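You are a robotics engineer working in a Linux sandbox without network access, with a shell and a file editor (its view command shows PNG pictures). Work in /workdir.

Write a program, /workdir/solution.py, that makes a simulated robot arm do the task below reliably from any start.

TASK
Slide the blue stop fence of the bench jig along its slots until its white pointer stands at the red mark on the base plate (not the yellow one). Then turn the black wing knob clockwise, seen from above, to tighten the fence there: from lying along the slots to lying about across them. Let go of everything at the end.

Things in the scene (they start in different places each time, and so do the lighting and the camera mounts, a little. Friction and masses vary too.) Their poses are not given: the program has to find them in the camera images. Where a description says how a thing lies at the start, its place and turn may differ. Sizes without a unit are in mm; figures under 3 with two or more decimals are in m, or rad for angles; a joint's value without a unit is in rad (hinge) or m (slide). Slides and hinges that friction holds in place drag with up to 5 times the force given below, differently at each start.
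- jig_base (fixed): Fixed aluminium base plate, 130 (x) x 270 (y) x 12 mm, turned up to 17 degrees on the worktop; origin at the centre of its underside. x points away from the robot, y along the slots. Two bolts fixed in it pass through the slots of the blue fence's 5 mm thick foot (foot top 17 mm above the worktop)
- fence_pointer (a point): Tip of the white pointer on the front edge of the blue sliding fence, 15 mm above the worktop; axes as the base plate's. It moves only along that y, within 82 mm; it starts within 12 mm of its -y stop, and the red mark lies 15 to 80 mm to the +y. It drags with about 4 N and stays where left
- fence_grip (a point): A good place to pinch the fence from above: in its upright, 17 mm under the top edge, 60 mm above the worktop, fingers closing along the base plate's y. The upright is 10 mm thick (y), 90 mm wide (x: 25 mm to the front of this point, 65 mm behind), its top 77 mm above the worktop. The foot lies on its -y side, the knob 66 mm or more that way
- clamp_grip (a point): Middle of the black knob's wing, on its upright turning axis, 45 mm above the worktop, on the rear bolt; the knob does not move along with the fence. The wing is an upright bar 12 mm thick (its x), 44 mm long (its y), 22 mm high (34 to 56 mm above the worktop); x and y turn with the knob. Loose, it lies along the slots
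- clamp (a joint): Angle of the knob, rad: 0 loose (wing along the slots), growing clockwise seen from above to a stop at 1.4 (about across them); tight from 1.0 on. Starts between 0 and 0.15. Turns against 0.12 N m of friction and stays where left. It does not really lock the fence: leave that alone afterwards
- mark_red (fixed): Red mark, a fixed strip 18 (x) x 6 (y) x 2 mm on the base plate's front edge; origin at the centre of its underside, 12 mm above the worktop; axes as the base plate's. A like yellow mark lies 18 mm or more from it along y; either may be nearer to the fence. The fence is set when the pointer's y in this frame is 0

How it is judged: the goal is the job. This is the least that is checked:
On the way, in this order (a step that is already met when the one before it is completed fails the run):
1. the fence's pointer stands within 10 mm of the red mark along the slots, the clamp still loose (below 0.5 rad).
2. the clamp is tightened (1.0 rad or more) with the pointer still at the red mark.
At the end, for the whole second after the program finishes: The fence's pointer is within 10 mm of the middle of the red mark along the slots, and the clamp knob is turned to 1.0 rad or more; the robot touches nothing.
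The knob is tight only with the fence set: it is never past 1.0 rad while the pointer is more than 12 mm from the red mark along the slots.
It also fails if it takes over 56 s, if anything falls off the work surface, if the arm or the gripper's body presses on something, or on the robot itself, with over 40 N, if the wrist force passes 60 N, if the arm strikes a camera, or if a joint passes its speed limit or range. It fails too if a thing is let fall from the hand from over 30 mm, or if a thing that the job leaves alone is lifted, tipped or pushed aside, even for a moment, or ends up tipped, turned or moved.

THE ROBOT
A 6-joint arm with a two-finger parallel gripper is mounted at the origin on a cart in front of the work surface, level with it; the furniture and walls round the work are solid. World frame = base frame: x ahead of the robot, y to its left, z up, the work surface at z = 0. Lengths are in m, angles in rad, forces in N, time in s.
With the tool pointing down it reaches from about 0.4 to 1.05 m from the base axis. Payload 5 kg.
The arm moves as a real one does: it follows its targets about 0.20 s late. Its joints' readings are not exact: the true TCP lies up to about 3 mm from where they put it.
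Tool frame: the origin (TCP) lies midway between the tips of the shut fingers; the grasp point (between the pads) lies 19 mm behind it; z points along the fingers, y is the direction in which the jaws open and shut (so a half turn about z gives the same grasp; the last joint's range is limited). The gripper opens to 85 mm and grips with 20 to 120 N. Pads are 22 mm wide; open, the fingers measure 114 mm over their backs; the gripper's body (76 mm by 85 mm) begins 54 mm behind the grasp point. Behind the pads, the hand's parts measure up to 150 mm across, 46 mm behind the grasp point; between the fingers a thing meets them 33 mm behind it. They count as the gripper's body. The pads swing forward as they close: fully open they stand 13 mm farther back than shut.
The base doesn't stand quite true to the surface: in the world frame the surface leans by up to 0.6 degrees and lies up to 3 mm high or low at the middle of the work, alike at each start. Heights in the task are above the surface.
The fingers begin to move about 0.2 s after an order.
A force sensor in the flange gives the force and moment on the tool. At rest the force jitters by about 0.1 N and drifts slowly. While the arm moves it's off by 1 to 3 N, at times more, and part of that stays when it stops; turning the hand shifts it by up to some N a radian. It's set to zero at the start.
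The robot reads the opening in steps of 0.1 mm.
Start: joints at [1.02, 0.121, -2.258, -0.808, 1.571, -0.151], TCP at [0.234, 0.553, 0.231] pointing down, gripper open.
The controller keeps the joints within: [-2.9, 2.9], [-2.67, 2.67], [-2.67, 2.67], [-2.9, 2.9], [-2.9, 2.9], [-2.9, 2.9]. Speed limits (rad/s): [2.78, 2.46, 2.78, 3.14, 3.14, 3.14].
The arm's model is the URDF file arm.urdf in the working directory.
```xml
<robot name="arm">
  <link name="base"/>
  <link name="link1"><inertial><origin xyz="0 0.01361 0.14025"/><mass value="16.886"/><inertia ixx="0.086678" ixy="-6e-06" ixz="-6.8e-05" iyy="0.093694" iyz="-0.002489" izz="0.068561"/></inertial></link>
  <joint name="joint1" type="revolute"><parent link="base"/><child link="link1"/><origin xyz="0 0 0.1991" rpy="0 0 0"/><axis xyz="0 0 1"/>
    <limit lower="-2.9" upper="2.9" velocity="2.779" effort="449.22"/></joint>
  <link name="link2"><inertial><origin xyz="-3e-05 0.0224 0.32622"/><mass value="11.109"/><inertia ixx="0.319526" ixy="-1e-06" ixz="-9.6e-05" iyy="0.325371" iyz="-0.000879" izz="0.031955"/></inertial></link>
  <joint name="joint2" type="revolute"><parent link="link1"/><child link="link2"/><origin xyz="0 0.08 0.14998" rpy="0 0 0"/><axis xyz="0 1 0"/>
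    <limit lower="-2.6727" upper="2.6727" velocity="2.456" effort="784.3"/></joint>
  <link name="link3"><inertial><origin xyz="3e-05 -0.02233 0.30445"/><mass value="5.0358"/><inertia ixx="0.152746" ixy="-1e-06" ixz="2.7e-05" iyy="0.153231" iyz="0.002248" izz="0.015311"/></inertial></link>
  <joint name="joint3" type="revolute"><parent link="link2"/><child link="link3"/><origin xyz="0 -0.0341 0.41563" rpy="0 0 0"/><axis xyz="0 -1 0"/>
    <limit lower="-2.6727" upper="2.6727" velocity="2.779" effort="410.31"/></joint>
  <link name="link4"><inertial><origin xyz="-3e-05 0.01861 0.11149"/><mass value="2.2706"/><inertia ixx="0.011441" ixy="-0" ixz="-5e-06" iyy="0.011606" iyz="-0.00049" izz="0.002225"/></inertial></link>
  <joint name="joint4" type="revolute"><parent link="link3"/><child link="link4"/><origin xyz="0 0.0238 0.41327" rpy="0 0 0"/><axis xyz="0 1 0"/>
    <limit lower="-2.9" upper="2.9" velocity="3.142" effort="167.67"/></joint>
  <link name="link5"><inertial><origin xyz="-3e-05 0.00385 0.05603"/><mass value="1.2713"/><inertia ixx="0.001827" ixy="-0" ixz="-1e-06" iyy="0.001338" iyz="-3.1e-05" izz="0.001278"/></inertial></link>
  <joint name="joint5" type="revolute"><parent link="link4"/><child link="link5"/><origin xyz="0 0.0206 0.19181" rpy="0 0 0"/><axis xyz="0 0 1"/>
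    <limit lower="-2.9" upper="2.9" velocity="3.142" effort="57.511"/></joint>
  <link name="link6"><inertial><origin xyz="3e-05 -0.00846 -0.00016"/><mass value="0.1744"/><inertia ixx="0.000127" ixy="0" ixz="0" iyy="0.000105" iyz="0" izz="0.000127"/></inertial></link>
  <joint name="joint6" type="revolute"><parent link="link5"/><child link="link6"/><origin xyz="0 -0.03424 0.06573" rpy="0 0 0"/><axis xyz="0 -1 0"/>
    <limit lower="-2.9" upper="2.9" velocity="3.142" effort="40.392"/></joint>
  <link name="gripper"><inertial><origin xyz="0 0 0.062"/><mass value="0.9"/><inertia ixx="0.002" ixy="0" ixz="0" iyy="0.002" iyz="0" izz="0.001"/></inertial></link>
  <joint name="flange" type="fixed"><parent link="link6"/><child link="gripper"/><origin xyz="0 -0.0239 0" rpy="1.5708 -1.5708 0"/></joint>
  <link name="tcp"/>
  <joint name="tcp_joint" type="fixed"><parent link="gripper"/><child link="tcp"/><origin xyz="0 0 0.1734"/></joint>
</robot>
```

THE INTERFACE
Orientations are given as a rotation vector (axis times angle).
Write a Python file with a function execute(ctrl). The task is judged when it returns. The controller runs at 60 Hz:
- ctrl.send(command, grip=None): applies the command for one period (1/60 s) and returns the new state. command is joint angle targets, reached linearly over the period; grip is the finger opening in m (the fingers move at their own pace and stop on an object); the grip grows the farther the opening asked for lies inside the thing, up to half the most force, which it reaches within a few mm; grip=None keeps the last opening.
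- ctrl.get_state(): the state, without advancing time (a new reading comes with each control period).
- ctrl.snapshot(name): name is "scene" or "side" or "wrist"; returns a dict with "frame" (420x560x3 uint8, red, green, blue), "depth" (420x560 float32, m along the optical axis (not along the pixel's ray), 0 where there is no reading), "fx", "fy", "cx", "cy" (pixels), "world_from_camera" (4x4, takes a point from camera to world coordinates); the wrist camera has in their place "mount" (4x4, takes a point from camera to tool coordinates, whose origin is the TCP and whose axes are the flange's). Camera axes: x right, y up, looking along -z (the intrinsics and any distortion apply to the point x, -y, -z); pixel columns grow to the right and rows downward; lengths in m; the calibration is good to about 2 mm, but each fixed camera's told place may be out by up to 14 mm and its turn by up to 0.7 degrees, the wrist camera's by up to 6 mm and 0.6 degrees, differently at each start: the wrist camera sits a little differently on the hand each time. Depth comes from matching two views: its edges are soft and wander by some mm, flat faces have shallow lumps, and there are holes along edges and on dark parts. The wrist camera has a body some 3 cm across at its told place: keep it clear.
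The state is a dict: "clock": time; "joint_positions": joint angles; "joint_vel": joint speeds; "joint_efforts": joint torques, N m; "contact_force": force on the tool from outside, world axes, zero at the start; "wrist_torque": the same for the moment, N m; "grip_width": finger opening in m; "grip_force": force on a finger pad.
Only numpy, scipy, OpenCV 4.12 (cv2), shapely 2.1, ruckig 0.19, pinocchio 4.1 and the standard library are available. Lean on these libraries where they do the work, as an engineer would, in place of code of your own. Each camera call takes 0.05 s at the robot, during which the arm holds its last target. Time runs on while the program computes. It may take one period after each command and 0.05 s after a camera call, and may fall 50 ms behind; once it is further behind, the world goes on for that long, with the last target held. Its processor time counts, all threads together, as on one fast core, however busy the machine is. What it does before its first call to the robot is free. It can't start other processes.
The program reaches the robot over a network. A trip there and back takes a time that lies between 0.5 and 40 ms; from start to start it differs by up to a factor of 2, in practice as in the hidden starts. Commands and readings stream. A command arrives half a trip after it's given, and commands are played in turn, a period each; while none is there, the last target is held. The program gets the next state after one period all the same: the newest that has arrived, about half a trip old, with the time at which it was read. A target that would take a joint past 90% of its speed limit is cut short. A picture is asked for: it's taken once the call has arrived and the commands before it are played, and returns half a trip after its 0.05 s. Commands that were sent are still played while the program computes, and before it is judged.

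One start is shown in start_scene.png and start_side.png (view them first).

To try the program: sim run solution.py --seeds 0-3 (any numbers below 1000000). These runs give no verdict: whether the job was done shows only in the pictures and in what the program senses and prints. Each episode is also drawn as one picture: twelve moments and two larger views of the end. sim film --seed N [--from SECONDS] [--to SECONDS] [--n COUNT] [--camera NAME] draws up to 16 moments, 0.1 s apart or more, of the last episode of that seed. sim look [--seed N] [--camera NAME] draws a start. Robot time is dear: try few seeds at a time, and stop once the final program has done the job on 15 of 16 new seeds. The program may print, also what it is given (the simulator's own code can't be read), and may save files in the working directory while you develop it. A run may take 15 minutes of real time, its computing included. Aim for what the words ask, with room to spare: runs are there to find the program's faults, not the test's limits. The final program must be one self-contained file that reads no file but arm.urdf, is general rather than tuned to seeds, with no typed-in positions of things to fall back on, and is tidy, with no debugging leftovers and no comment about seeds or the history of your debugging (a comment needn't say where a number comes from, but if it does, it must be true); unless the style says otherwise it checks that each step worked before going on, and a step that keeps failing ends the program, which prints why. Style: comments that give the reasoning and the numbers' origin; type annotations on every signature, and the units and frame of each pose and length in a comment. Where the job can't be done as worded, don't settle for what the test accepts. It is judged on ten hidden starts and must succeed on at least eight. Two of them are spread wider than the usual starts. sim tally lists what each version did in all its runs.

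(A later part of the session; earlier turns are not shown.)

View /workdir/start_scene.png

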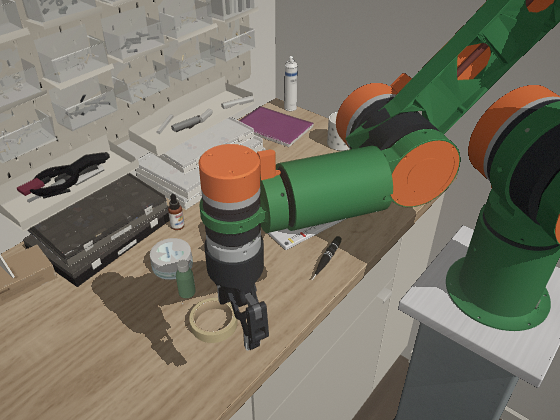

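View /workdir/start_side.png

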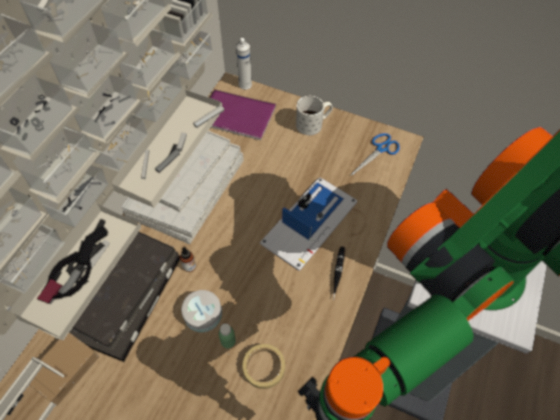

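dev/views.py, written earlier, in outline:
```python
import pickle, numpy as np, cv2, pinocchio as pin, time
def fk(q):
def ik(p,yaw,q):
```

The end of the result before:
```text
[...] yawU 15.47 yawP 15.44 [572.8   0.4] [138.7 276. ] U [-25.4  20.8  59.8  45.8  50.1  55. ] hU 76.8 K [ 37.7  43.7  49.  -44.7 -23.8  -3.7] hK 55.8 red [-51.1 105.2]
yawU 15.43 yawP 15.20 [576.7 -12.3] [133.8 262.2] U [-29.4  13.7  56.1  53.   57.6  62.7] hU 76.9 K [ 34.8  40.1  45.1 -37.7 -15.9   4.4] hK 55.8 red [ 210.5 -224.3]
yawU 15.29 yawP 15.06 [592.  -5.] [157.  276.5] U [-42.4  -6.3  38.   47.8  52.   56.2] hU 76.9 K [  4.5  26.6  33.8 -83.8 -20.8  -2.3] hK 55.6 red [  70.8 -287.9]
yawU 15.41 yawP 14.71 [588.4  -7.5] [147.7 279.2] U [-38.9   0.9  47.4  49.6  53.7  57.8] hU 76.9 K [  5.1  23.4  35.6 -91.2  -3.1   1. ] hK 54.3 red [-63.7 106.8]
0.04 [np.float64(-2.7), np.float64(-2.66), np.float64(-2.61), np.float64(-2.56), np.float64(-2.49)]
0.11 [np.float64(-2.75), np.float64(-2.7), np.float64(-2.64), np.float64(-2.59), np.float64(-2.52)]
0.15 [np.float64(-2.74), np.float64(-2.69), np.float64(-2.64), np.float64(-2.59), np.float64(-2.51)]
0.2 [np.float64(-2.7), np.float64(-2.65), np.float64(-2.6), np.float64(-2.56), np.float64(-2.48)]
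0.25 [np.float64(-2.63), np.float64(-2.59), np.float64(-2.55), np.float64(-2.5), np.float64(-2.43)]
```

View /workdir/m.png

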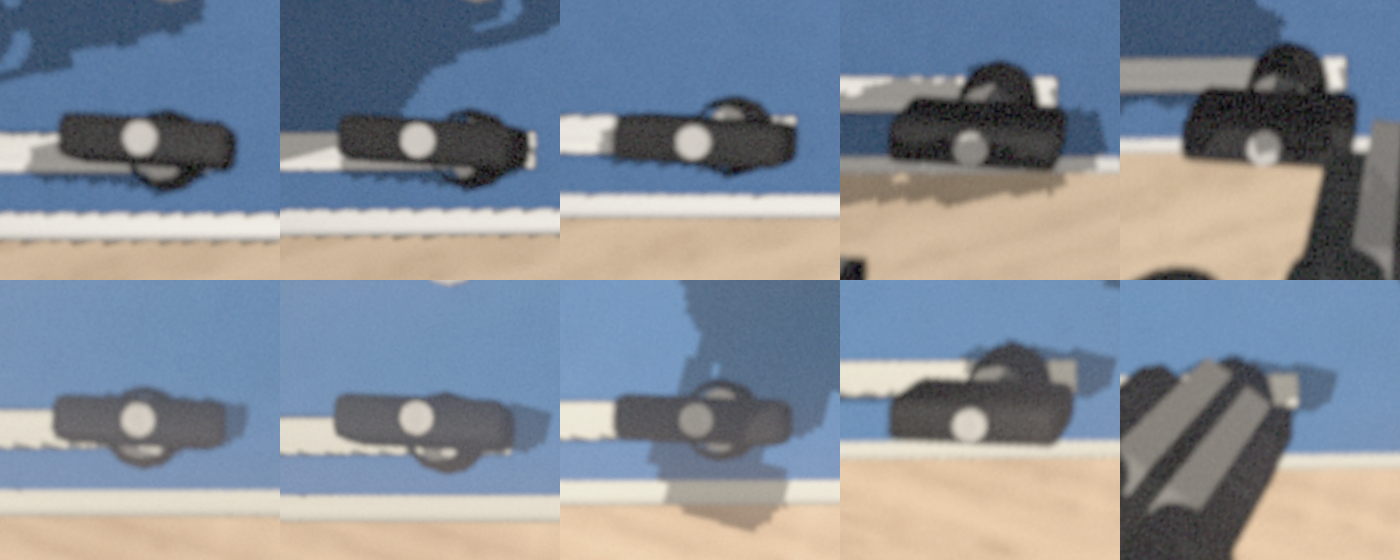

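```bash
cd /workdir; cat > solution.py <<'E'
"""Slide the jig's fence to the red mark, then tighten the wing knob.

1. A fixed camera finds the blue fence roughly; the wrist camera surveys the jig.
2. The knob is seen with the hand at two turns, which gives both its axis and
   the error in the wrist camera's mount.
3. The fence is pinched, slid and checked in a picture. Only then is the knob
   pinched, turned to its stop and checked in the same way.

Units are m, rad, N and s. Points are in the world (robot base) frame unless a
comment says otherwise; a "height" is measured from the worktop. The tool always
points down, so a pose is [x, y, z, yaw] of the TCP in the world frame, yaw being
the heading of the tool's x axis, anticlockwise seen from above. The jaws close
at right angles to that heading.
"""
from __future__ import annotations

from dataclasses import dataclass
from typing import Any, Callable, Iterator, TypeVar

import cv2
import numpy as np
import pinocchio as pin
import ruckig

Array = np.ndarray
T = TypeVar("T")

# The jig, from the task's description (m, rad).
UPRIGHT_TOP = 0.077       # height
UPRIGHT_WIDTH = 0.090     # along the jig's x
UPRIGHT_THICK = 0.010     # along the jig's y
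FENCE_GRIP_HEIGHT = 0.060
FENCE_GRIP_X = -0.020     # jig x from the upright's middle: 25 mm behind its front end
MARK_TOP = 0.014          # height
WING_BOTTOM = 0.034       # height
WING_TOP = 0.056          # height
WING_THICK = 0.012
WING_LENGTH = 0.044
KNOB_STOP = 1.4           # clockwise from along the slots
# The jig, as measured in wrist pictures (m). The pointer lies in the upright's mid-plane.
CAP_RADIUS = 0.0045       # pale cap on the knob's axis
MARK_X = -0.068           # jig x of the marks' middle from the upright's middle

# The robot.
PERIOD = 1 / 60           # s
GRASP_DEPTH = 0.019       # m from the TCP back to the grasp point
JOINT_LIMITS = np.array([2.9, 2.67, 2.67, 2.9, 2.9, 2.9])  # rad, either way
MIN_RADIUS = 0.48         # m from the base axis; by the URDF the elbow folds to its limit at 0.46

# Heights of the TCP (m).
LOOK_HEIGHT = 0.14        # the jig fits in the wrist picture
HOVER_HEIGHT = 0.105      # fingertips pass 28 mm over the upright
FENCE_TCP_HEIGHT = FENCE_GRIP_HEIGHT - GRASP_DEPTH
KNOB_TCP_HEIGHT = WING_BOTTOM + 0.005  # tips stay above the hub, which is wider than the wing

# Finger openings (m).
WIDE = 0.085              # keeps the fingers out of the pictures
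APPROACH = 0.032          # 10 mm clear of each face, and clear of the knob beside the fence
SQUEEZE = 0.006           # asked inside the part, enough for the full 60 N

# Motion limits: (m/s, rad/s) of the pose.
FREE = (0.30, 1.6)
DESCEND = (0.06, 1.0)
WORK = (0.035, 0.6)

# Forces. The sensor is tared before each contact, yet drifts some N in a move.
TOUCH_FORCE = 12.0        # N: something is in the way of a descent
JAM_FORCE = 38.0          # N: above the fence's worst drag (20), below the wrist's limit (60)
STOP_TORQUE = 0.9         # N m: above the knob's worst friction (0.6)
YIELD_DEADBAND = 5.0      # N
YIELD_RATE = 1.5e-4       # m/s per N; slow, since the arm answers 0.2 s late

# What counts as done: well inside the task's 10 mm and 1.0 rad.
FENCE_TOLERANCE = 0.003   # m
KNOB_TIGHT = 1.25         # rad
ATTEMPTS = 3


class StepFailed(Exception):
    """A step did not work; the message says why."""


def rotation(yaw: float) -> Array:
    """2x2 rotation whose columns are the x and y axes of a frame turned by yaw (rad)."""
    return np.array([[np.cos(yaw), -np.sin(yaw)], [np.sin(yaw), np.cos(yaw)]])


def profile(start: Array, goal: Array, speed: Array) -> Iterator[Array]:
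    """Points of a straight, jerk-limited, rest-to-rest move, one per control period."""
    request, path = ruckig.InputParameter(len(start)), ruckig.Trajectory(len(start))
    request.current_position, request.target_position = start.tolist(), goal.tolist()
    request.max_velocity = speed.tolist()
    request.max_acceleration = (3 * speed).tolist()  # full speed in about half a second
    request.max_jerk = (20 * speed).tolist()
    request.synchronization = ruckig.Synchronization.Phase
    ruckig.Ruckig(len(start)).calculate(request, path)
    for step in range(1, int(path.duration / PERIOD) + 2):
        yield np.array(path.at_time(min(step * PERIOD, path.duration))[0])


class Arm:
    """Tool-down motion, the gripper and the tared force sensor."""

    def __init__(self, ctrl: Any) -> None:
        self.model = pin.buildModelFromUrdf("arm.urdf")
        self.data = self.model.createData()
        self.tcp = self.model.getFrameId("tcp")
        self.ctrl = ctrl
        self.state = ctrl.get_state()
        self.q = np.array(self.state["joint_positions"])  # last joint target, rad
        tool = self.forward(self.q)
        self.pose = np.r_[tool[:3, 3], np.arctan2(tool[1, 0], tool[0, 0])]  # last pose target
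        self.opening = WIDE      # last finger order, m
        self.zero = np.zeros(6)  # sensor reading that counts as no load

    def forward(self, q: Array) -> Array:
        """4x4 world-from-tool transform (m) at joint angles q."""
        pin.framesForwardKinematics(self.model, self.data, q)
        return self.data.oMf[self.tcp].homogeneous.copy()

    def inverse(self, pose: Array) -> Array:
        """Joint angles for a pose, by Newton steps from the last target."""
        c, s = np.cos(pose[3]), np.sin(pose[3])
        down = np.array([[c, s, 0.0], [s, -c, 0.0], [0.0, 0.0, -1.0]])
        q = self.q.copy()
        for _ in range(50):
            tool = self.forward(q)
            error = np.r_[pose[:3] - tool[:3, 3], pin.log3(down @ tool[:3, :3].T)]
            if np.linalg.norm(error) < 1e-6:
                if np.all(np.abs(q) < JOINT_LIMITS - 0.01):
                    return q
                break
            jacobian = pin.computeFrameJacobian(
                self.model, self.data, q, self.tcp, pin.LOCAL_WORLD_ALIGNED)
            step = np.linalg.solve(jacobian, error)
            q += step * min(1.0, 0.3 / np.abs(step).max())  # short steps keep the arm's posture
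        raise StepFailed(f"pose {pose.round(3)} is out of reach")

    def send(self, q: Array) -> None:
        """Command joint angles for one period."""
        self.q = q
        self.state = self.ctrl.send(q, self.opening)

    def go(self, pose: Array) -> None:
        """Command a pose for one period."""
        self.send(self.inverse(pose))
        self.pose = pose

    def tool(self) -> Array:
        """4x4 world-from-tool transform (m) by the latest joint readings."""
        return self.forward(np.array(self.state["joint_positions"]))

    def load(self) -> Array:
        """Force (N) and moment (N m) on the tool since the last tare, world axes."""
        return np.r_[self.state["contact_force"], self.state["wrist_torque"]] - self.zero

    def tare(self) -> None:
        """Take the present load, averaged over 0.1 s, as zero."""
        samples = []
        for _ in range(6):
            self.send(self.q)
            samples.append(self.load())
        self.zero = self.zero + np.mean(samples, axis=0)

    def settle(self, tolerance: float = 0.002) -> None:
        """Wait, 1.5 s at most, until the arm rests within tolerance (m) of its target."""
        for step in range(90):
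            self.send(self.q)
            near = np.linalg.norm(self.tool()[:3, 3] - self.pose[:3]) < tolerance
            if step >= 15 and near and np.abs(self.state["joint_vel"]).max() < 0.015:
                return

    def swing(self, pose: Array) -> None:
        """Long move in joint space: it arcs round the base instead of cutting in towards it."""
        for q in profile(self.q, self.inverse(pose), np.full(6, 1.0)):
            self.send(q)
        self.pose = pose

    def give(self, axes: Array) -> Array:
        """Pose step that eases the force along the given unit axes (rows, world frame)."""
        force = axes @ self.load()[:3]
        excess = force - np.clip(force, -YIELD_DEADBAND, YIELD_DEADBAND)
        return np.r_[YIELD_RATE * PERIOD * excess @ axes, 0.0]

    def move(self, goal: Array, speed: tuple[float, float] = FREE, soft: Array | None = None,
             until: Callable[[], bool] | None = None) -> bool:
        """Straight move to a pose, yielding along the `soft` axes. False if `until` cut it short."""
        self.inverse(goal)  # an unreachable goal is refused before setting off
        shift = np.zeros(4)
        for pose in profile(self.pose, goal, np.array([speed[0]] * 3 + [speed[1]])):
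            if until is not None and until():
                return False
            if soft is not None:
                shift += self.give(soft)
            self.go(pose + shift)
        return True

    def hold(self, seconds: float, soft: Array) -> None:
        """Stay in place, yielding along the `soft` axes."""
        for _ in range(round(seconds / PERIOD)):
            self.go(self.pose + self.give(soft))

    def fingers(self, opening: float, soft: Array = np.eye(3)) -> None:
        """Order an opening (m) and wait, yielding, until the fingers have stopped."""
        self.opening = opening
        self.hold(0.35, soft)  # they start 0.2 s after the order
        for _ in range(20):
            before = self.state["grip_width"]
            self.hold(0.1, soft)
            if abs(self.state["grip_width"] - before) < 0.0003:
                return

    def back_off(self) -> None:
        """Drop the part of a move that the lagging arm has not made yet."""
        tool = self.tool()
        self.move(np.r_[tool[:3, 3], np.arctan2(tool[1, 0], tool[0, 0])])


def unproject(shot: dict[str, Any], camera: Array) -> Array:
    """World point (m) of each pixel, NaN where depth is missing; camera is world-from-camera."""
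    depth = np.where(shot["depth"] > 0, shot["depth"], np.nan).astype(np.float32)
    row, col = np.indices(depth.shape, dtype=np.float32)
    local = cv2.merge([(col - np.float32(shot["cx"])) / np.float32(shot["fx"]) * depth,
                       (np.float32(shot["cy"]) - row) / np.float32(shot["fy"]) * depth, -depth])
    return cv2.transform(local, camera[:3])


def blobs(mask: Array, least: int) -> list[Array]:
    """Masks of the connected regions with at least `least` pixels, largest first."""
    _, labels, stats, _ = cv2.connectedComponentsWithStats(mask.astype(np.uint8))
    areas = stats[1:, cv2.CC_STAT_AREA]
    return [labels == i + 1 for i in np.argsort(-areas) if areas[i] >= least]


def fit_bar(xy: Array) -> tuple[Array, float, Array]:
    """Centre (m), heading (rad, within 90 degrees of +x) and [length, width] (m) of a bar's points."""
    axis = np.linalg.eigh(np.cov(xy.T))[1][:, 1]
    heading = float((np.arctan2(axis[1], axis[0]) + np.pi / 2) % np.pi - np.pi / 2)
    low, high = np.percentile(xy @ rotation(heading), [2, 98], axis=0)
    return rotation(heading) @ (low + high) / 2, heading, high - low


def find_fence_roughly(ctrl: Any) -> Array:
    """World xy (m) of the fence, to a few cm, from whichever fixed camera sees it."""
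    for name in ("side", "scene"):
        shot = ctrl.snapshot(name)
        points = unproject(shot, np.array(shot["world_from_camera"]))
        hue, saturation, _ = cv2.split(cv2.cvtColor(shot["frame"], cv2.COLOR_RGB2HSV))
        blue = (hue > 95) & (hue < 125) & (saturation > 90) & (np.abs(points[..., 2] - 0.04) < 0.07)
        for blob in blobs(blue, 150):
            low, high = np.percentile(points[blob][:, 2], [3, 97])
            if high - low > 0.025:  # the upright stands tall; other blue things lie flat
                return np.median(points[blob][:, :2], axis=0).astype(float)
    raise StepFailed("neither fixed camera shows the blue fence")


@dataclass
class Upright:
    """The fence's upright, which also gives the jig's axes."""
    centre: Array  # world xy, m
    yaw: float     # heading of the jig's x axis, rad

    def local(self, xy: Array) -> Array:
        """World xy (m) as jig x and y from the upright's middle."""
        return (xy - self.centre) @ rotation(self.yaw)

    def world(self, x: float, y: float) -> Array:
        """World xy (m) of a point given in jig x and y from the upright's middle."""
        return self.centre + rotation(self.yaw) @ [x, y]


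class View:
    """A wrist picture with each pixel's place and height. Parts are picked out by their
    known heights where possible, since those do not change with the light."""

    def __init__(self, arm: Arm, bias: Array) -> None:
        """bias is the camera's sideways error (m) along the hand's heading and to its left."""
        arm.settle()
        self.shot = arm.ctrl.snapshot("wrist")
        self.camera = arm.tool() @ np.array(self.shot["mount"])  # world-from-camera
        self.camera[:2, 3] -= rotation(arm.pose[3]) @ bias
        points = unproject(self.shot, self.camera)
        self.xy = points[..., :2]
        self.plane = self.fit_worktop(points[::6, ::6].reshape(-1, 3))
        self.height = points[..., 2] - self.surface(self.xy)

    @staticmethod
    def fit_worktop(points: Array) -> Array:
        """Plane z = a x + b y + c (m) of the worktop, as [a, b, c]."""
        points = points[np.abs(points[:, 2]) < 0.025]
        if len(points) < 500:
            raise StepFailed("the wrist camera does not see the worktop")
        design = np.c_[points[:, :2], np.ones(len(points))]
        # The worktop is the lowest large surface; the narrowing gate drops the 12 mm plate.
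        plane = np.array([0.0, 0.0, np.percentile(points[:, 2], 30)])
        for gate in (0.005, 0.004, 0.003, 0.003):
            near = np.abs(design @ plane - points[:, 2]) < gate
            plane = np.linalg.lstsq(design[near], points[near, 2], rcond=None)[0]
        return plane

    def surface(self, xy: Array) -> Array:
        """World z (m) of the worktop at world xy."""
        return xy[..., 0] * self.plane[0] + xy[..., 1] * self.plane[1] + self.plane[2]

    def upright(self) -> Upright:
        """The upright, from its top face: a bar of the known size at the known height."""
        for blob in blobs(np.abs(self.height - UPRIGHT_TOP) < 0.004, 300):
            centre, heading, (length, width) = fit_bar(self.xy[blob])
            if abs(length - UPRIGHT_WIDTH) < 0.015 and abs(width - UPRIGHT_THICK) < 0.006:
                return Upright(centre, heading)
        raise StepFailed("the fence's upright is not in the wrist picture")

    def red_mark(self, fence: Upright) -> Array:
        """World xy (m) of the red mark's middle."""
        hue, saturation, _ = cv2.split(cv2.cvtColor(self.shot["frame"], cv2.COLOR_RGB2HSV))
        # OpenCV hue: red is about 0 (or 180), the wood about 14 and the yellow mark about 25.
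        red = ((hue < 8) | (hue > 168)) & (saturation > 90) & (np.abs(self.height - MARK_TOP) < 0.006)
        for blob in blobs(red, 30):
            middle = self.xy[blob].mean(axis=0, dtype=float)
            x, y = fence.local(middle)
            if abs(x - MARK_X) < 0.015 and -0.02 < y < 0.11:  # front edge, about the fence's travel
                return middle
        raise StepFailed("the red mark is not in the wrist picture")

    def wing(self, fence: Upright) -> tuple[Array, float]:
        """World xy (m) of the wing's middle, and the knob's angle (rad, clockwise from loose)."""
        xy = self.xy[np.abs(self.height - WING_TOP) < 0.005]
        x, y = fence.local(xy).T
        # Over the foot and clear of the upright, nothing else stands this high.
        xy = xy[(x > -0.015) & (x < 0.07) & (y < -0.025) & (y > -0.2)]
        if len(xy) >= 100:
            xy = xy[np.linalg.norm(xy - np.median(xy, axis=0), axis=1) < 0.7 * WING_LENGTH]
        if len(xy) < 100:
            raise StepFailed("the knob is not in the wrist picture")
        centre, heading, (length, width) = fit_bar(xy)
        if length < 2 * width:
            raise StepFailed("the knob's wing is not seen clearly")
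        # A bar repeats every half turn: take the half turn centred on the knob's range.
        lowest = (KNOB_STOP - np.pi) / 2
        return centre, (fence.yaw + np.pi / 2 - heading - lowest) % np.pi + lowest

    def knob_axis(self, fence: Upright) -> Array:
        """World xy (m) of the knob's axis. The black wing has holes in depth, so its middle
        is refined by matching the pale cap in the colour picture, redrawn as seen from above."""
        centre, angle = self.wing(fence)
        axes = rotation(fence.yaw - angle)
        cell, search = 0.00025, 32  # m per pixel of the redrawn picture; +-8 mm in such pixels
        half_x, half_y = int(WING_THICK / 2 / cell) - 2, int(WING_LENGTH / 3 / cell)
        cells = np.mgrid[-half_x - search:half_x + search + 1, -half_y - search:half_y + search + 1]
        offset = np.moveaxis(cells, 0, -1) * cell  # in the wing's axes
        xy = centre + offset @ axes.T
        seen = (np.dstack([xy, self.surface(xy) + WING_TOP]) - self.camera[:3, 3]) @ self.camera[:3, :3]
        col = self.shot["cx"] - self.shot["fx"] * seen[..., 0] / seen[..., 2]
        row = self.shot["cy"] + self.shot["fy"] * seen[..., 1] / seen[..., 2]
        # On a log scale a shadow across the cap matters less.
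        grey = np.log(cv2.cvtColor(self.shot["frame"], cv2.COLOR_RGB2GRAY).astype(np.float32) + 10)
        patch = cv2.remap(grey, col.astype(np.float32), row.astype(np.float32), cv2.INTER_LINEAR)
        inner = offset[search:-search, search:-search]
        cap = (np.linalg.norm(inner, axis=2) < CAP_RADIUS).astype(np.float32)
        _, score, _, (j, i) = cv2.minMaxLoc(cv2.matchTemplate(patch, cap, cv2.TM_CCOEFF_NORMED))
        if score < 0.5:
            raise StepFailed("the cap on the knob's axis is not seen clearly")
        return xy[i + half_x, j + half_y]


def attempt(name: str, step: Callable[[int], T]) -> T:
    """Run a step, which is given the number of earlier tries, until it works."""
    for tries in range(ATTEMPTS):
        try:
            return step(tries)
        except StepFailed as failure:
            print(f"{name}, try {tries + 1}: {failure}")
    raise StepFailed(f"{name} failed {ATTEMPTS} times")


class Job:
    """The steps of the job and what has been measured of the jig."""

    fence: Upright    # as last seen
    knob: Array       # world xy of the knob's axis, m
    angle: float      # the knob's angle as last seen, rad
    mark: Array       # world xy of the red mark, m
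    gauge_pose: Array  # pose from which the fence is compared with the mark

    def __init__(self, ctrl: Any) -> None:
        self.arm = Arm(ctrl)
        self.bias = np.zeros(2)  # wrist camera's sideways error, see View
        self.floor = 0.0         # world z of the worktop under the jig, m

    def run(self) -> None:
        """Do the whole job. The knob is touched only once the fence has been seen at the mark."""
        rough = attempt("finding the jig", lambda _: find_fence_roughly(self.arm.ctrl))
        attempt("surveying the jig", lambda tries: self.survey(rough, tries))
        attempt("locating the knob", self.locate_knob)
        attempt("locating the red mark", self.locate_mark)
        attempt("setting the fence", self.set_fence)
        attempt("tightening the knob", self.tighten)
        if abs(self.gap()) > 2 * FENCE_TOLERANCE:
            raise StepFailed(f"the fence has shifted {1000 * self.gap():.1f} mm from the mark")
        print(f"Done: pointer {1000 * self.gap():+.1f} mm from the red mark, knob at {self.angle:.2f} rad.")

    def above(self, xy: Array, height: float, yaw: float) -> Array:
        """Pose with the TCP at a height (m) over world xy (m)."""
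        return np.r_[xy, self.floor + height, yaw]

    def look_pose(self, xy: Array, yaw: float, tries: int) -> Array:
        """Pose for a look at the jig: within reach, and higher at each try for a wider view."""
        xy = xy * max(1.0, MIN_RADIUS / np.linalg.norm(xy))
        return self.above(xy, LOOK_HEIGHT + 0.03 * tries, yaw)

    def look_from(self, pose: Array) -> View:
        """Go to a pose with the fingers wide and take a wrist picture."""
        self.arm.opening = WIDE
        self.arm.move(pose)
        return View(self.arm, self.bias)

    def gap(self) -> float:
        """Distance (m) along the slots from the pointer to the red mark."""
        return float(self.fence.local(self.mark)[1])

    def survey(self, rough: Array, tries: int) -> None:
        """Find the upright, the knob and the worktop from over the fence's rough world xy (m)."""
        # The camera sits ahead of the hand, so the hand stops 20 mm short.
        self.arm.swing(self.look_pose(rough - [0.02, 0.0], 0.0, tries))
        view = View(self.arm, self.bias)
        self.fence = view.upright()
        self.knob, self.angle = view.wing(self.fence)
        self.floor = float(view.surface(self.knob))

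    def locate_knob(self, tries: int) -> None:
        """See the knob's axis with the hand at two turns. The camera's error turns with the
        hand and the knob does not, so seen = axis + rotation(yaw) bias can be solved for both."""
        yaws = (self.fence.yaw + np.pi / 2, self.fence.yaw)
        seen = [self.look_from(self.above(self.knob, HOVER_HEIGHT + 0.015 * tries, yaw))
                .knob_axis(self.fence) for yaw in yaws]
        design = np.block([[np.eye(2), rotation(yaw)] for yaw in yaws])
        axis, bias = np.split(np.linalg.solve(design, np.concatenate(seen)), 2)
        if np.linalg.norm(bias) > 0.014:  # 6 mm and 0.6 degrees at this range make about 8 mm
            raise StepFailed("the two views of the knob disagree")
        self.knob, self.bias = axis, bias

    def locate_mark(self, tries: int) -> None:
        """Measure the fence and the red mark in one picture, so the camera's errors cancel."""
        # From over the middle of the fence's travel the upright cannot hide a mark on its +y side.
        self.gauge_pose = self.look_pose(self.fence.world(-0.035, 0.035), self.fence.yaw, tries)
        view = self.look_from(self.gauge_pose)
        self.fence = view.upright()
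        self.mark = view.red_mark(self.fence)
        print(f"The red mark is {1000 * self.gap():.1f} mm along; the knob is at {self.angle:.2f} rad.")

    def inspect(self) -> View:
        """Measure the fence again from where the mark was measured; it may now hide the mark."""
        view = self.look_from(self.gauge_pose)
        self.fence = view.upright()
        return view

    def pinch(self, xy: Array, height: float, yaw: float, thickness: float) -> None:
        """Lower the TCP to a height (m) at world xy (m) and grip a part of that thickness (m)."""
        arm = self.arm
        arm.opening = APPROACH
        arm.move(self.above(xy, HOVER_HEIGHT, yaw))
        arm.settle()
        arm.tare()
        if not arm.move(self.above(xy, height, yaw), DESCEND,
                        until=lambda: arm.load()[2] > TOUCH_FORCE):
            raise StepFailed("the fingers met something on the way down")
        arm.settle(0.0005)
        arm.tare()
        arm.fingers(thickness - SQUEEZE)
        width, force = arm.state["grip_width"], arm.state["grip_force"]
        if abs(width - thickness) > 0.003 or force < 10.0:
            raise StepFailed(f"bad grip: {1000 * width:.1f} mm wide with {force:.0f} N")

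    def release(self) -> None:
        """Let go and rise clear of the jig."""
        arm = self.arm
        if arm.opening < APPROACH:
            arm.fingers(APPROACH)
        if arm.pose[2] < self.floor + HOVER_HEIGHT:
            arm.move(self.above(arm.pose[:2], HOVER_HEIGHT, arm.pose[3]))
            arm.settle(0.005)  # the lagging arm would otherwise cut the corner into the next move

    def jammed(self) -> bool:
        """Whether the force on the tool is more than the job can explain."""
        return bool(np.linalg.norm(self.arm.load()[:3]) > JAM_FORCE)

    def fence_grip(self) -> Array:
        """World xy (m) at which to pinch the upright: the recommended place, or up to 40 mm
        farther back if the slide would otherwise bring the hand too near the base."""
        for x in FENCE_GRIP_X + np.linspace(0.0, 0.04, 9):
            if all(np.linalg.norm(self.fence.world(x, y)) > MIN_RADIUS for y in (0.0, self.gap())):
                break
        return self.fence.world(x, 0.0)

    def set_fence(self, _tries: int) -> None:
        """Slide the fence by the gap last seen, let go and check it."""
        arm = self.arm
        across, along = rotation(self.fence.yaw).T
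        soft = np.array([[*across, 0.0], [0.0, 0.0, 1.0]])  # the slots guide the hand
        grip = self.fence_grip()
        try:
            self.pinch(grip, FENCE_TCP_HEIGHT, self.fence.yaw, UPRIGHT_THICK)
            travel = self.gap() - (arm.pose[:2] - grip) @ along  # closing may have moved the hand
            if arm.move(arm.pose + np.r_[travel * along, 0.0, 0.0], WORK, soft, self.jammed):
                arm.hold(0.5, soft)  # the arm catches up
            else:
                arm.back_off()
        finally:
            self.release()
            self.inspect()
        if abs(self.gap()) > FENCE_TOLERANCE:
            raise StepFailed(f"the pointer is {1000 * self.gap():+.1f} mm from the mark")

    def tighten(self, tries: int) -> None:
        """Turn the knob clockwise to its stop, let go and check it."""
        arm = self.arm
        loose_yaw = self.fence.yaw + np.pi / 2  # jaws across a wing that lies along the slots
        soft = np.eye(3)  # the bolt centres the hand
        try:
            # Later tries grip higher, in case the fingertips caught the hub.
            self.pinch(self.knob, KNOB_TCP_HEIGHT + 0.003 * tries, loose_yaw - self.angle, WING_THICK)
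            if arm.move(np.r_[arm.pose[:3], loose_yaw - KNOB_STOP], WORK, soft,
                        lambda: self.jammed() or arm.load()[5] > STOP_TORQUE):
                arm.hold(0.4, soft)  # the arm catches up
            else:
                arm.back_off()
        finally:
            self.release()
            self.angle = self.inspect().wing(self.fence)[1]
        if self.angle < KNOB_TIGHT:
            raise StepFailed(f"the knob is only at {self.angle:.2f} rad")


def execute(ctrl: Any) -> None:
    """Do the job, or print why it could not be done."""
    try:
        Job(ctrl).run()
    except StepFailed as failure:
        print(f"Stopped: {failure}")
E
cat > dev/wrap.py <<'E'
import sys,pickle,numpy as np,os
sys.path.insert(0,'/workdir');import solution as S
def execute(ctrl):
    log=[];shots=[];job=S.Job(ctrl);arm=job.arm
    send=arm.send
    def s(q):
        send(q);st=arm.state;log.append(np.r_[st['clock'],arm.pose,arm.load(),st['grip_width'],st['grip_force'],st['joint_positions'],arm.opening])
    arm.send=s
    init=S.View.__init__
    def i(self,a,b):
        init(self,a,b);shots.append((self.shot,self.camera));print('t %.1f floor %.1f'%(a.state['clock'],1e3*self.surface(getattr(job,'knob',a.pose[:2]))))
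    S.View.__init__=i
    try: job.run()
    except S.StepFailed as e: print('FAIL',e)
    print('bias',job.bias*1e3,'knob',job.knob,job.fence)
    n=len([f for f in os.listdir('dev') if f.startswith('log')])
    pickle.dump((np.array(log),shots),open('dev/log_%04d.pkl'%(job.knob[0]*1e4),'wb'))
E
sim run dev/wrap.py --seeds 2; ls dev
```

```text
seed 2: ran (29.8 s, 0.05 s of it while the program computed)
  peaks (forces smoothed over 0.04 s; joint_speed as a share of its limit): {'wrist_N': 17.46, 'joint_speed': 0.58}
  printed:
    t 2.1 floor 0.9
    t 4.0 floor 0.8
    t 6.0 floor 0.8
    t 7.3 floor 0.9
    The red mark is 60.9 mm along; the knob is at 0.10 rad.
    t 17.4 floor 0.5
    t 28.3 floor 0.7
    Done: pointer +1.1 mm from the red mark, knob at 1.37 rad.
    bias [-3.78334316 -1.04200878] knob [0.53495876 0.00349924] Upright(centre=array([0.54170474, 0.13993709]), yaw=-0.25188162845701534)
seed 2 drawn, picture: /workdir/pics/film_4_2.png
1 run
a.py
b.py
c.py
d0.pkl
dump.py
log_5349.pkl
v_18820281.pkl
v_18820282.pkl
views.py
wrap.py
```

View /workdir/pics/film_4_2.png

```bash
cd /workdir; cat > dev/p.py <<'E'
import pickle,sys,numpy as np,cv2
sys.path.insert(0,'dev');from views import fk
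np.set_printoptions(precision=1,suppress=True,linewidth=200)
L,sh=pickle.load(open(sys.argv[1],'rb'))
for r in L[::15]:
    if r[3]<.1:
        T=fk(r[13:19]);print('%.2f'%r[0],r[1:4]*1e3,'yaw %.3f/%.3f'%(r[4],np.arctan2(T[1,0],T[0,0])),'err',(T[:3,3]-r[1:4])*1e3,'F',r[5:8],'Mz %.2f w %.1f g %.0f'%(r[10],r[11]*1e3,r[12]))
I=[s['frame'][...,::-1] for s,_ in sh][-6:]
cv2.imwrite('m.png',np.vstack([np.hstack(I[:3]),np.hstack(I[3:])]))
E
python dev/p.py dev/log_5349.pkl
```

View /workdir/m.png

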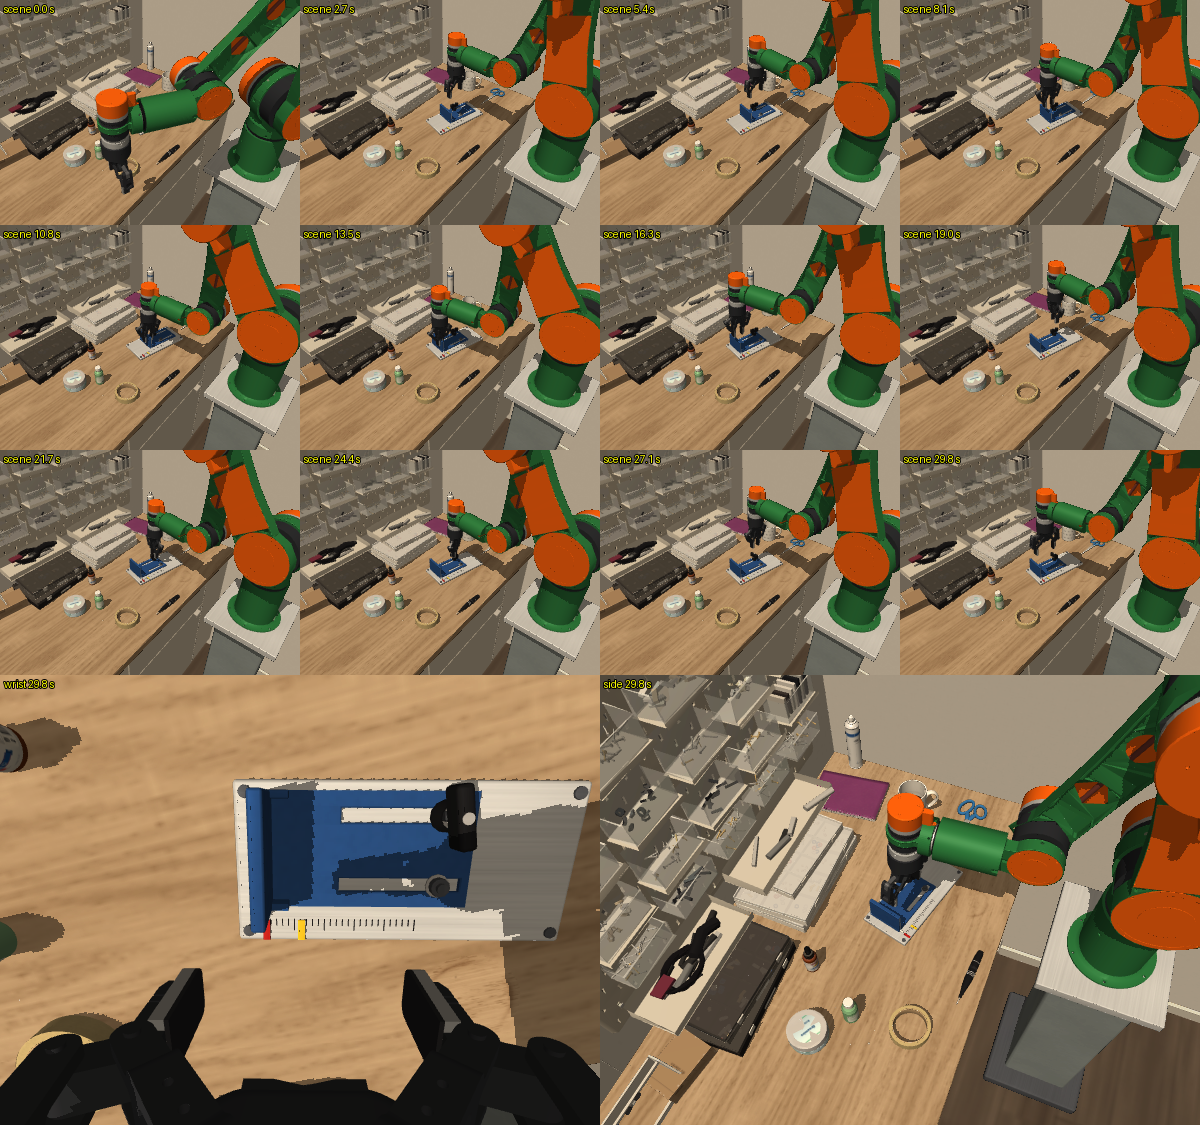

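```text
9.22 [507.7  86.7  99.6] yaw -0.255/-0.255 err [0.3 0.  6. ] F [-0.   0.1 -0.1] Mz -0.01 w 32.0 g 0
9.47 [507.7  86.7  85.3] yaw -0.255/-0.255 err [ 0.5  0.  12.6] F [-0.1  0.4  0.6] Mz -0.01 w 32.0 g 0
9.72 [507.7  86.7  70.3] yaw -0.255/-0.255 err [-0.6  0.  11.5] F [0.4 0.2 1. ] Mz -0.01 w 32.0 g 0
9.97 [507.7  86.7  55.3] yaw -0.255/-0.255 err [ 0.   0.  12.7] F [-0.5 -0.3  1. ] Mz -0.02 w 32.0 g 0
10.22 [507.7  86.7  43.8] yaw -0.255/-0.255 err [-0.1  0.   9.4] F [-0.3  0.2  0.6] Mz -0.01 w 32.0 g 0
10.47 [507.7  86.7  41.8] yaw -0.255/-0.255 err [-0.6 -0.1  0.9] F [-0.7  0.2  0. ] Mz -0.00 w 32.0 g 0
10.72 [507.7  86.7  41.8] yaw -0.255/-0.255 err [ 0.4 -0.1  0.9] F [-0.   0.8  0.1] Mz -0.00 w 32.0 g 0
10.97 [507.7  86.7  41.8] yaw -0.255/-0.255 err [ 0.4 -0.1  0.7] F [-0.3  0.3  0.2] Mz -0.01 w 32.0 g 0
11.22 [507.7  86.7  41.8] yaw -0.255/-0.255 err [ 0.  -0.1  0. ] F [-0.1  0.4  0.1] Mz -0.00 w 32.0 g 0
11.47 [507.7  86.7  41.8] yaw -0.255/-0.255 err [ 0.  -0.1  0. ] F [-0. -0. -0.] Mz -0.00 w 22.4 g 0
11.72 [507.6  86.7  41.9] yaw -0.255/-0.255 err [ 0.2 -0.1  0.1] F [-9.  -0.   7.5] Mz 0.26 w 9.4 g 62
11.97 [507.9  88.5  42. ] yaw -0.255/-0.255 err [-0.1 -1.8 -0. ] F [-9.2  0.   7.4] Mz 0.26 w 9.4 g 62
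12.22 [509.8  95.8  42. ] yaw -0.255/-0.256 err [-1.5 -7.  -0.1] F [-3.1 -3.7  6. ] Mz 0.38 w 9.4 g 61
12.47 [512.1 104.6  42. ] yaw -0.255/-0.255 err [-1.8 -7.7 -0.1] F [ 2.1 -5.6 -3.9] Mz 0.31 w 9.4 g 60
12.72 [514.4 113.3  41.8] yaw -0.255/-0.255 err [-2.  -7.7  0.1] F [  7.   -6.5 -15.1] Mz 0.30 w 9.4 g 58
12.97 [516.7 122.1  41.6] yaw -0.255/-0.255 err [-2.  -7.7  0.2] F [-0.4 -4.4 -4.9] Mz 0.30 w 9.4 g 59
13.22 [519.  130.8  41.6] yaw -0.255/-0.255 err [-2.  -7.5  0.2] F [-6.3 -3.1  2.8] Mz 0.29 w 9.4 g 61
13.47 [521.3 139.5  41.6] yaw -0.255/-0.255 err [-2.1 -7.5  0.1] F [-6.3 -2.9  1.8] Mz 0.30 w 9.4 g 61
13.72 [522.8 145.2  41.6] yaw -0.255/-0.255 err [-1.4 -4.7  0.1] F [-6.3 -3.1  0.8] Mz 0.27 w 9.4 g 61
13.97 [522.9 145.7  41.6] yaw -0.255/-0.254 err [-0.3 -0.5  0. ] F [-5.6 -2.7  0.2] Mz 0.24 w 9.4 g 61
14.22 [522.9 145.7  41.6] yaw -0.255/-0.255 err [-0.2  0.1  0. ] F [-5.6 -2.7  0.5] Mz 0.30 w 9.4 g 61
14.47 [522.9 145.7  41.6] yaw -0.255/-0.255 err [-0.2  0.1  0. ] F [-6.  -2.5  1. ] Mz 0.32 w 9.4 g 61
14.72 [522.9 145.7  41.5] yaw -0.255/-0.255 err [0.1 0.3 0.1] F [ 0.1 -0.1 -0.8] Mz -0.00 w 21.4 g 0
14.97 [522.9 145.7  41.6] yaw -0.255/-0.255 err [0.3 0.3 0.2] F [-0.3 -0.  -0.6] Mz -0.01 w 32.0 g 0
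15.22 [522.9 145.7  58.7] yaw -0.255/-0.256 err [  0.    0.2 -16.9] F [-0.3  0.2 -0.9] Mz -0.01 w 32.0 g 0
15.47 [522.9 145.7  99.2] yaw -0.255/-0.255 err [ -1.3   0.1 -36.6] F [-0.6  0.1 -0.2] Mz -0.01 w 32.0 g 0
19.82 [535.    3.5  98.8] yaw 1.216/1.216 err [ 0.3 -0.   6.5] F [-0.1 -0.   0.2] Mz -0.00 w 32.0 g 0
20.07 [535.    3.5  84.3] yaw 1.216/1.216 err [ 0.4 -0.1 12.6] F [-0.2 -0.4  0.9] Mz -0.01 w 32.0 g 0
20.32 [535.    3.5  69.3] yaw 1.216/1.216 err [-0.5  0.1 11.5] F [-0.1 -0.2  0.9] Mz 0.00 w 32.0 g 0
20.57 [535.    3.5  54.3] yaw 1.216/1.216 err [ 0.  -0.  12.7] F [-0.2 -0.2 -0.2] Mz -0.00 w 32.0 g 0
20.82 [535.    3.5  42.2] yaw 1.216/1.216 err [-0.  -0.   9.9] F [-0.5 -0.   0.8] Mz -0.01 w 32.0 g 0
21.07 [535.    3.5  39.8] yaw 1.216/1.216 err [-0.6  0.1  1.3] F [-0.1  0.6  0.3] Mz 0.01 w 32.0 g 0
21.32 [535.    3.5  39.8] yaw 1.216/1.216 err [ 0.3 -0.1  0.8] F [-0.2  0.1  0.4] Mz 0.00 w 32.0 g 0
21.57 [535.    3.5  39.8] yaw 1.216/1.216 err [ 0.4 -0.1  0.8] F [-0.1 -0.1  0.1] Mz 0.00 w 32.0 g 0
21.82 [535.    3.5  39.8] yaw 1.216/1.216 err [ 0. -0.  0.] F [ 0.3  0.2 -0.2] Mz -0.00 w 32.0 g 0
22.07 [535.    3.5  39.8] yaw 1.216/1.216 err [ 0. -0.  0.] F [ 0.2 -0.3 -0.2] Mz -0.01 w 24.9 g 0
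22.32 [534.9   3.5  39.9] yaw 1.216/1.217 err [0.2 0.  0. ] F [-9.6  2.5 10.1] Mz 0.18 w 10.6 g 61
22.57 [534.7   3.5  40.1] yaw 1.192/1.217 err [ 0.4 -0.  -0.2] F [-9.6  2.4 10.1] Mz 0.19 w 10.6 g 61
22.82 [534.5   3.5  40.3] yaw 1.071/1.173 err [ 0.5  0.  -0.4] F [-10.3   2.6  11.1] Mz 0.22 w 10.6 g 61
23.07 [534.3   3.5  40.5] yaw 0.921/1.050 err [ 0.8  0.  -0.5] F [-11.9   2.6   4.7] Mz 0.21 w 10.6 g 60
23.32 [534.1   3.5  40.5] yaw 0.771/0.903 err [ 0.8  0.  -0.5] F [-7.5  1.6  0.3] Mz 0.21 w 10.6 g 60
23.57 [534.    3.5  40.5] yaw 0.621/0.754 err [ 0.8  0.1 -0.5] F [-6.   1.3  1. ] Mz 0.21 w 10.6 g 60
23.82 [534.    3.5  40.5] yaw 0.471/0.604 err [ 0.8  0.1 -0.5] F [-6.6  1.4  2.1] Mz 0.21 w 10.6 g 60
24.07 [533.9   3.5  40.5] yaw 0.321/0.454 err [ 0.8  0.1 -0.5] F [-7.   1.9  2.1] Mz 0.21 w 10.6 g 60
24.32 [533.8   3.5  40.5] yaw 0.171/0.304 err [ 0.8  0.2 -0.5] F [-7.2  2.3  2.4] Mz 0.20 w 10.6 g 60
24.57 [533.8   3.5  40.5] yaw 0.022/0.154 err [ 0.8  0.2 -0.5] F [-6.5  2.9  2.3] Mz 0.21 w 10.6 g 60
24.82 [533.7   3.5  40.5] yaw -0.073/0.011 err [ 0.9  0.3 -0.5] F [-6.8  3.9  1.2] Mz 0.19 w 10.6 g 60
25.07 [533.7   3.5  40.5] yaw -0.082/-0.065 err [ 0.9  0.3 -0.5] F [-6.1  4.2  0.2] Mz 0.18 w 10.6 g 59
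25.32 [533.6   3.5  40.5] yaw -0.082/-0.078 err [ 0.9  0.3 -0.5] F [-5.2  4.4 -0.8] Mz 0.18 w 10.6 g 59
25.57 [533.6   3.5  40.5] yaw -0.082/-0.079 err [ 0.9  0.3 -0.5] F [-5.   4.7 -0.4] Mz 0.18 w 10.6 g 59
25.82 [533.6   3.5  40.5] yaw -0.082/-0.081 err [ 0.8  0.2 -0.1] F [-2.4 -1.4 -0.9] Mz -0.03 w 32.0 g 0
26.07 [533.6   3.5  42.9] yaw -0.082/-0.082 err [ 0.2  0.  -2.3] F [-2.1 -1.4 -0.4] Mz -0.02 w 32.0 g 0
26.32 [533.6   3.5  78.4] yaw -0.082/-0.082 err [ -1.9   0.3 -33.5] F [-3.2 -1.7 -2.2] Mz -0.04 w 32.0 g 0
```

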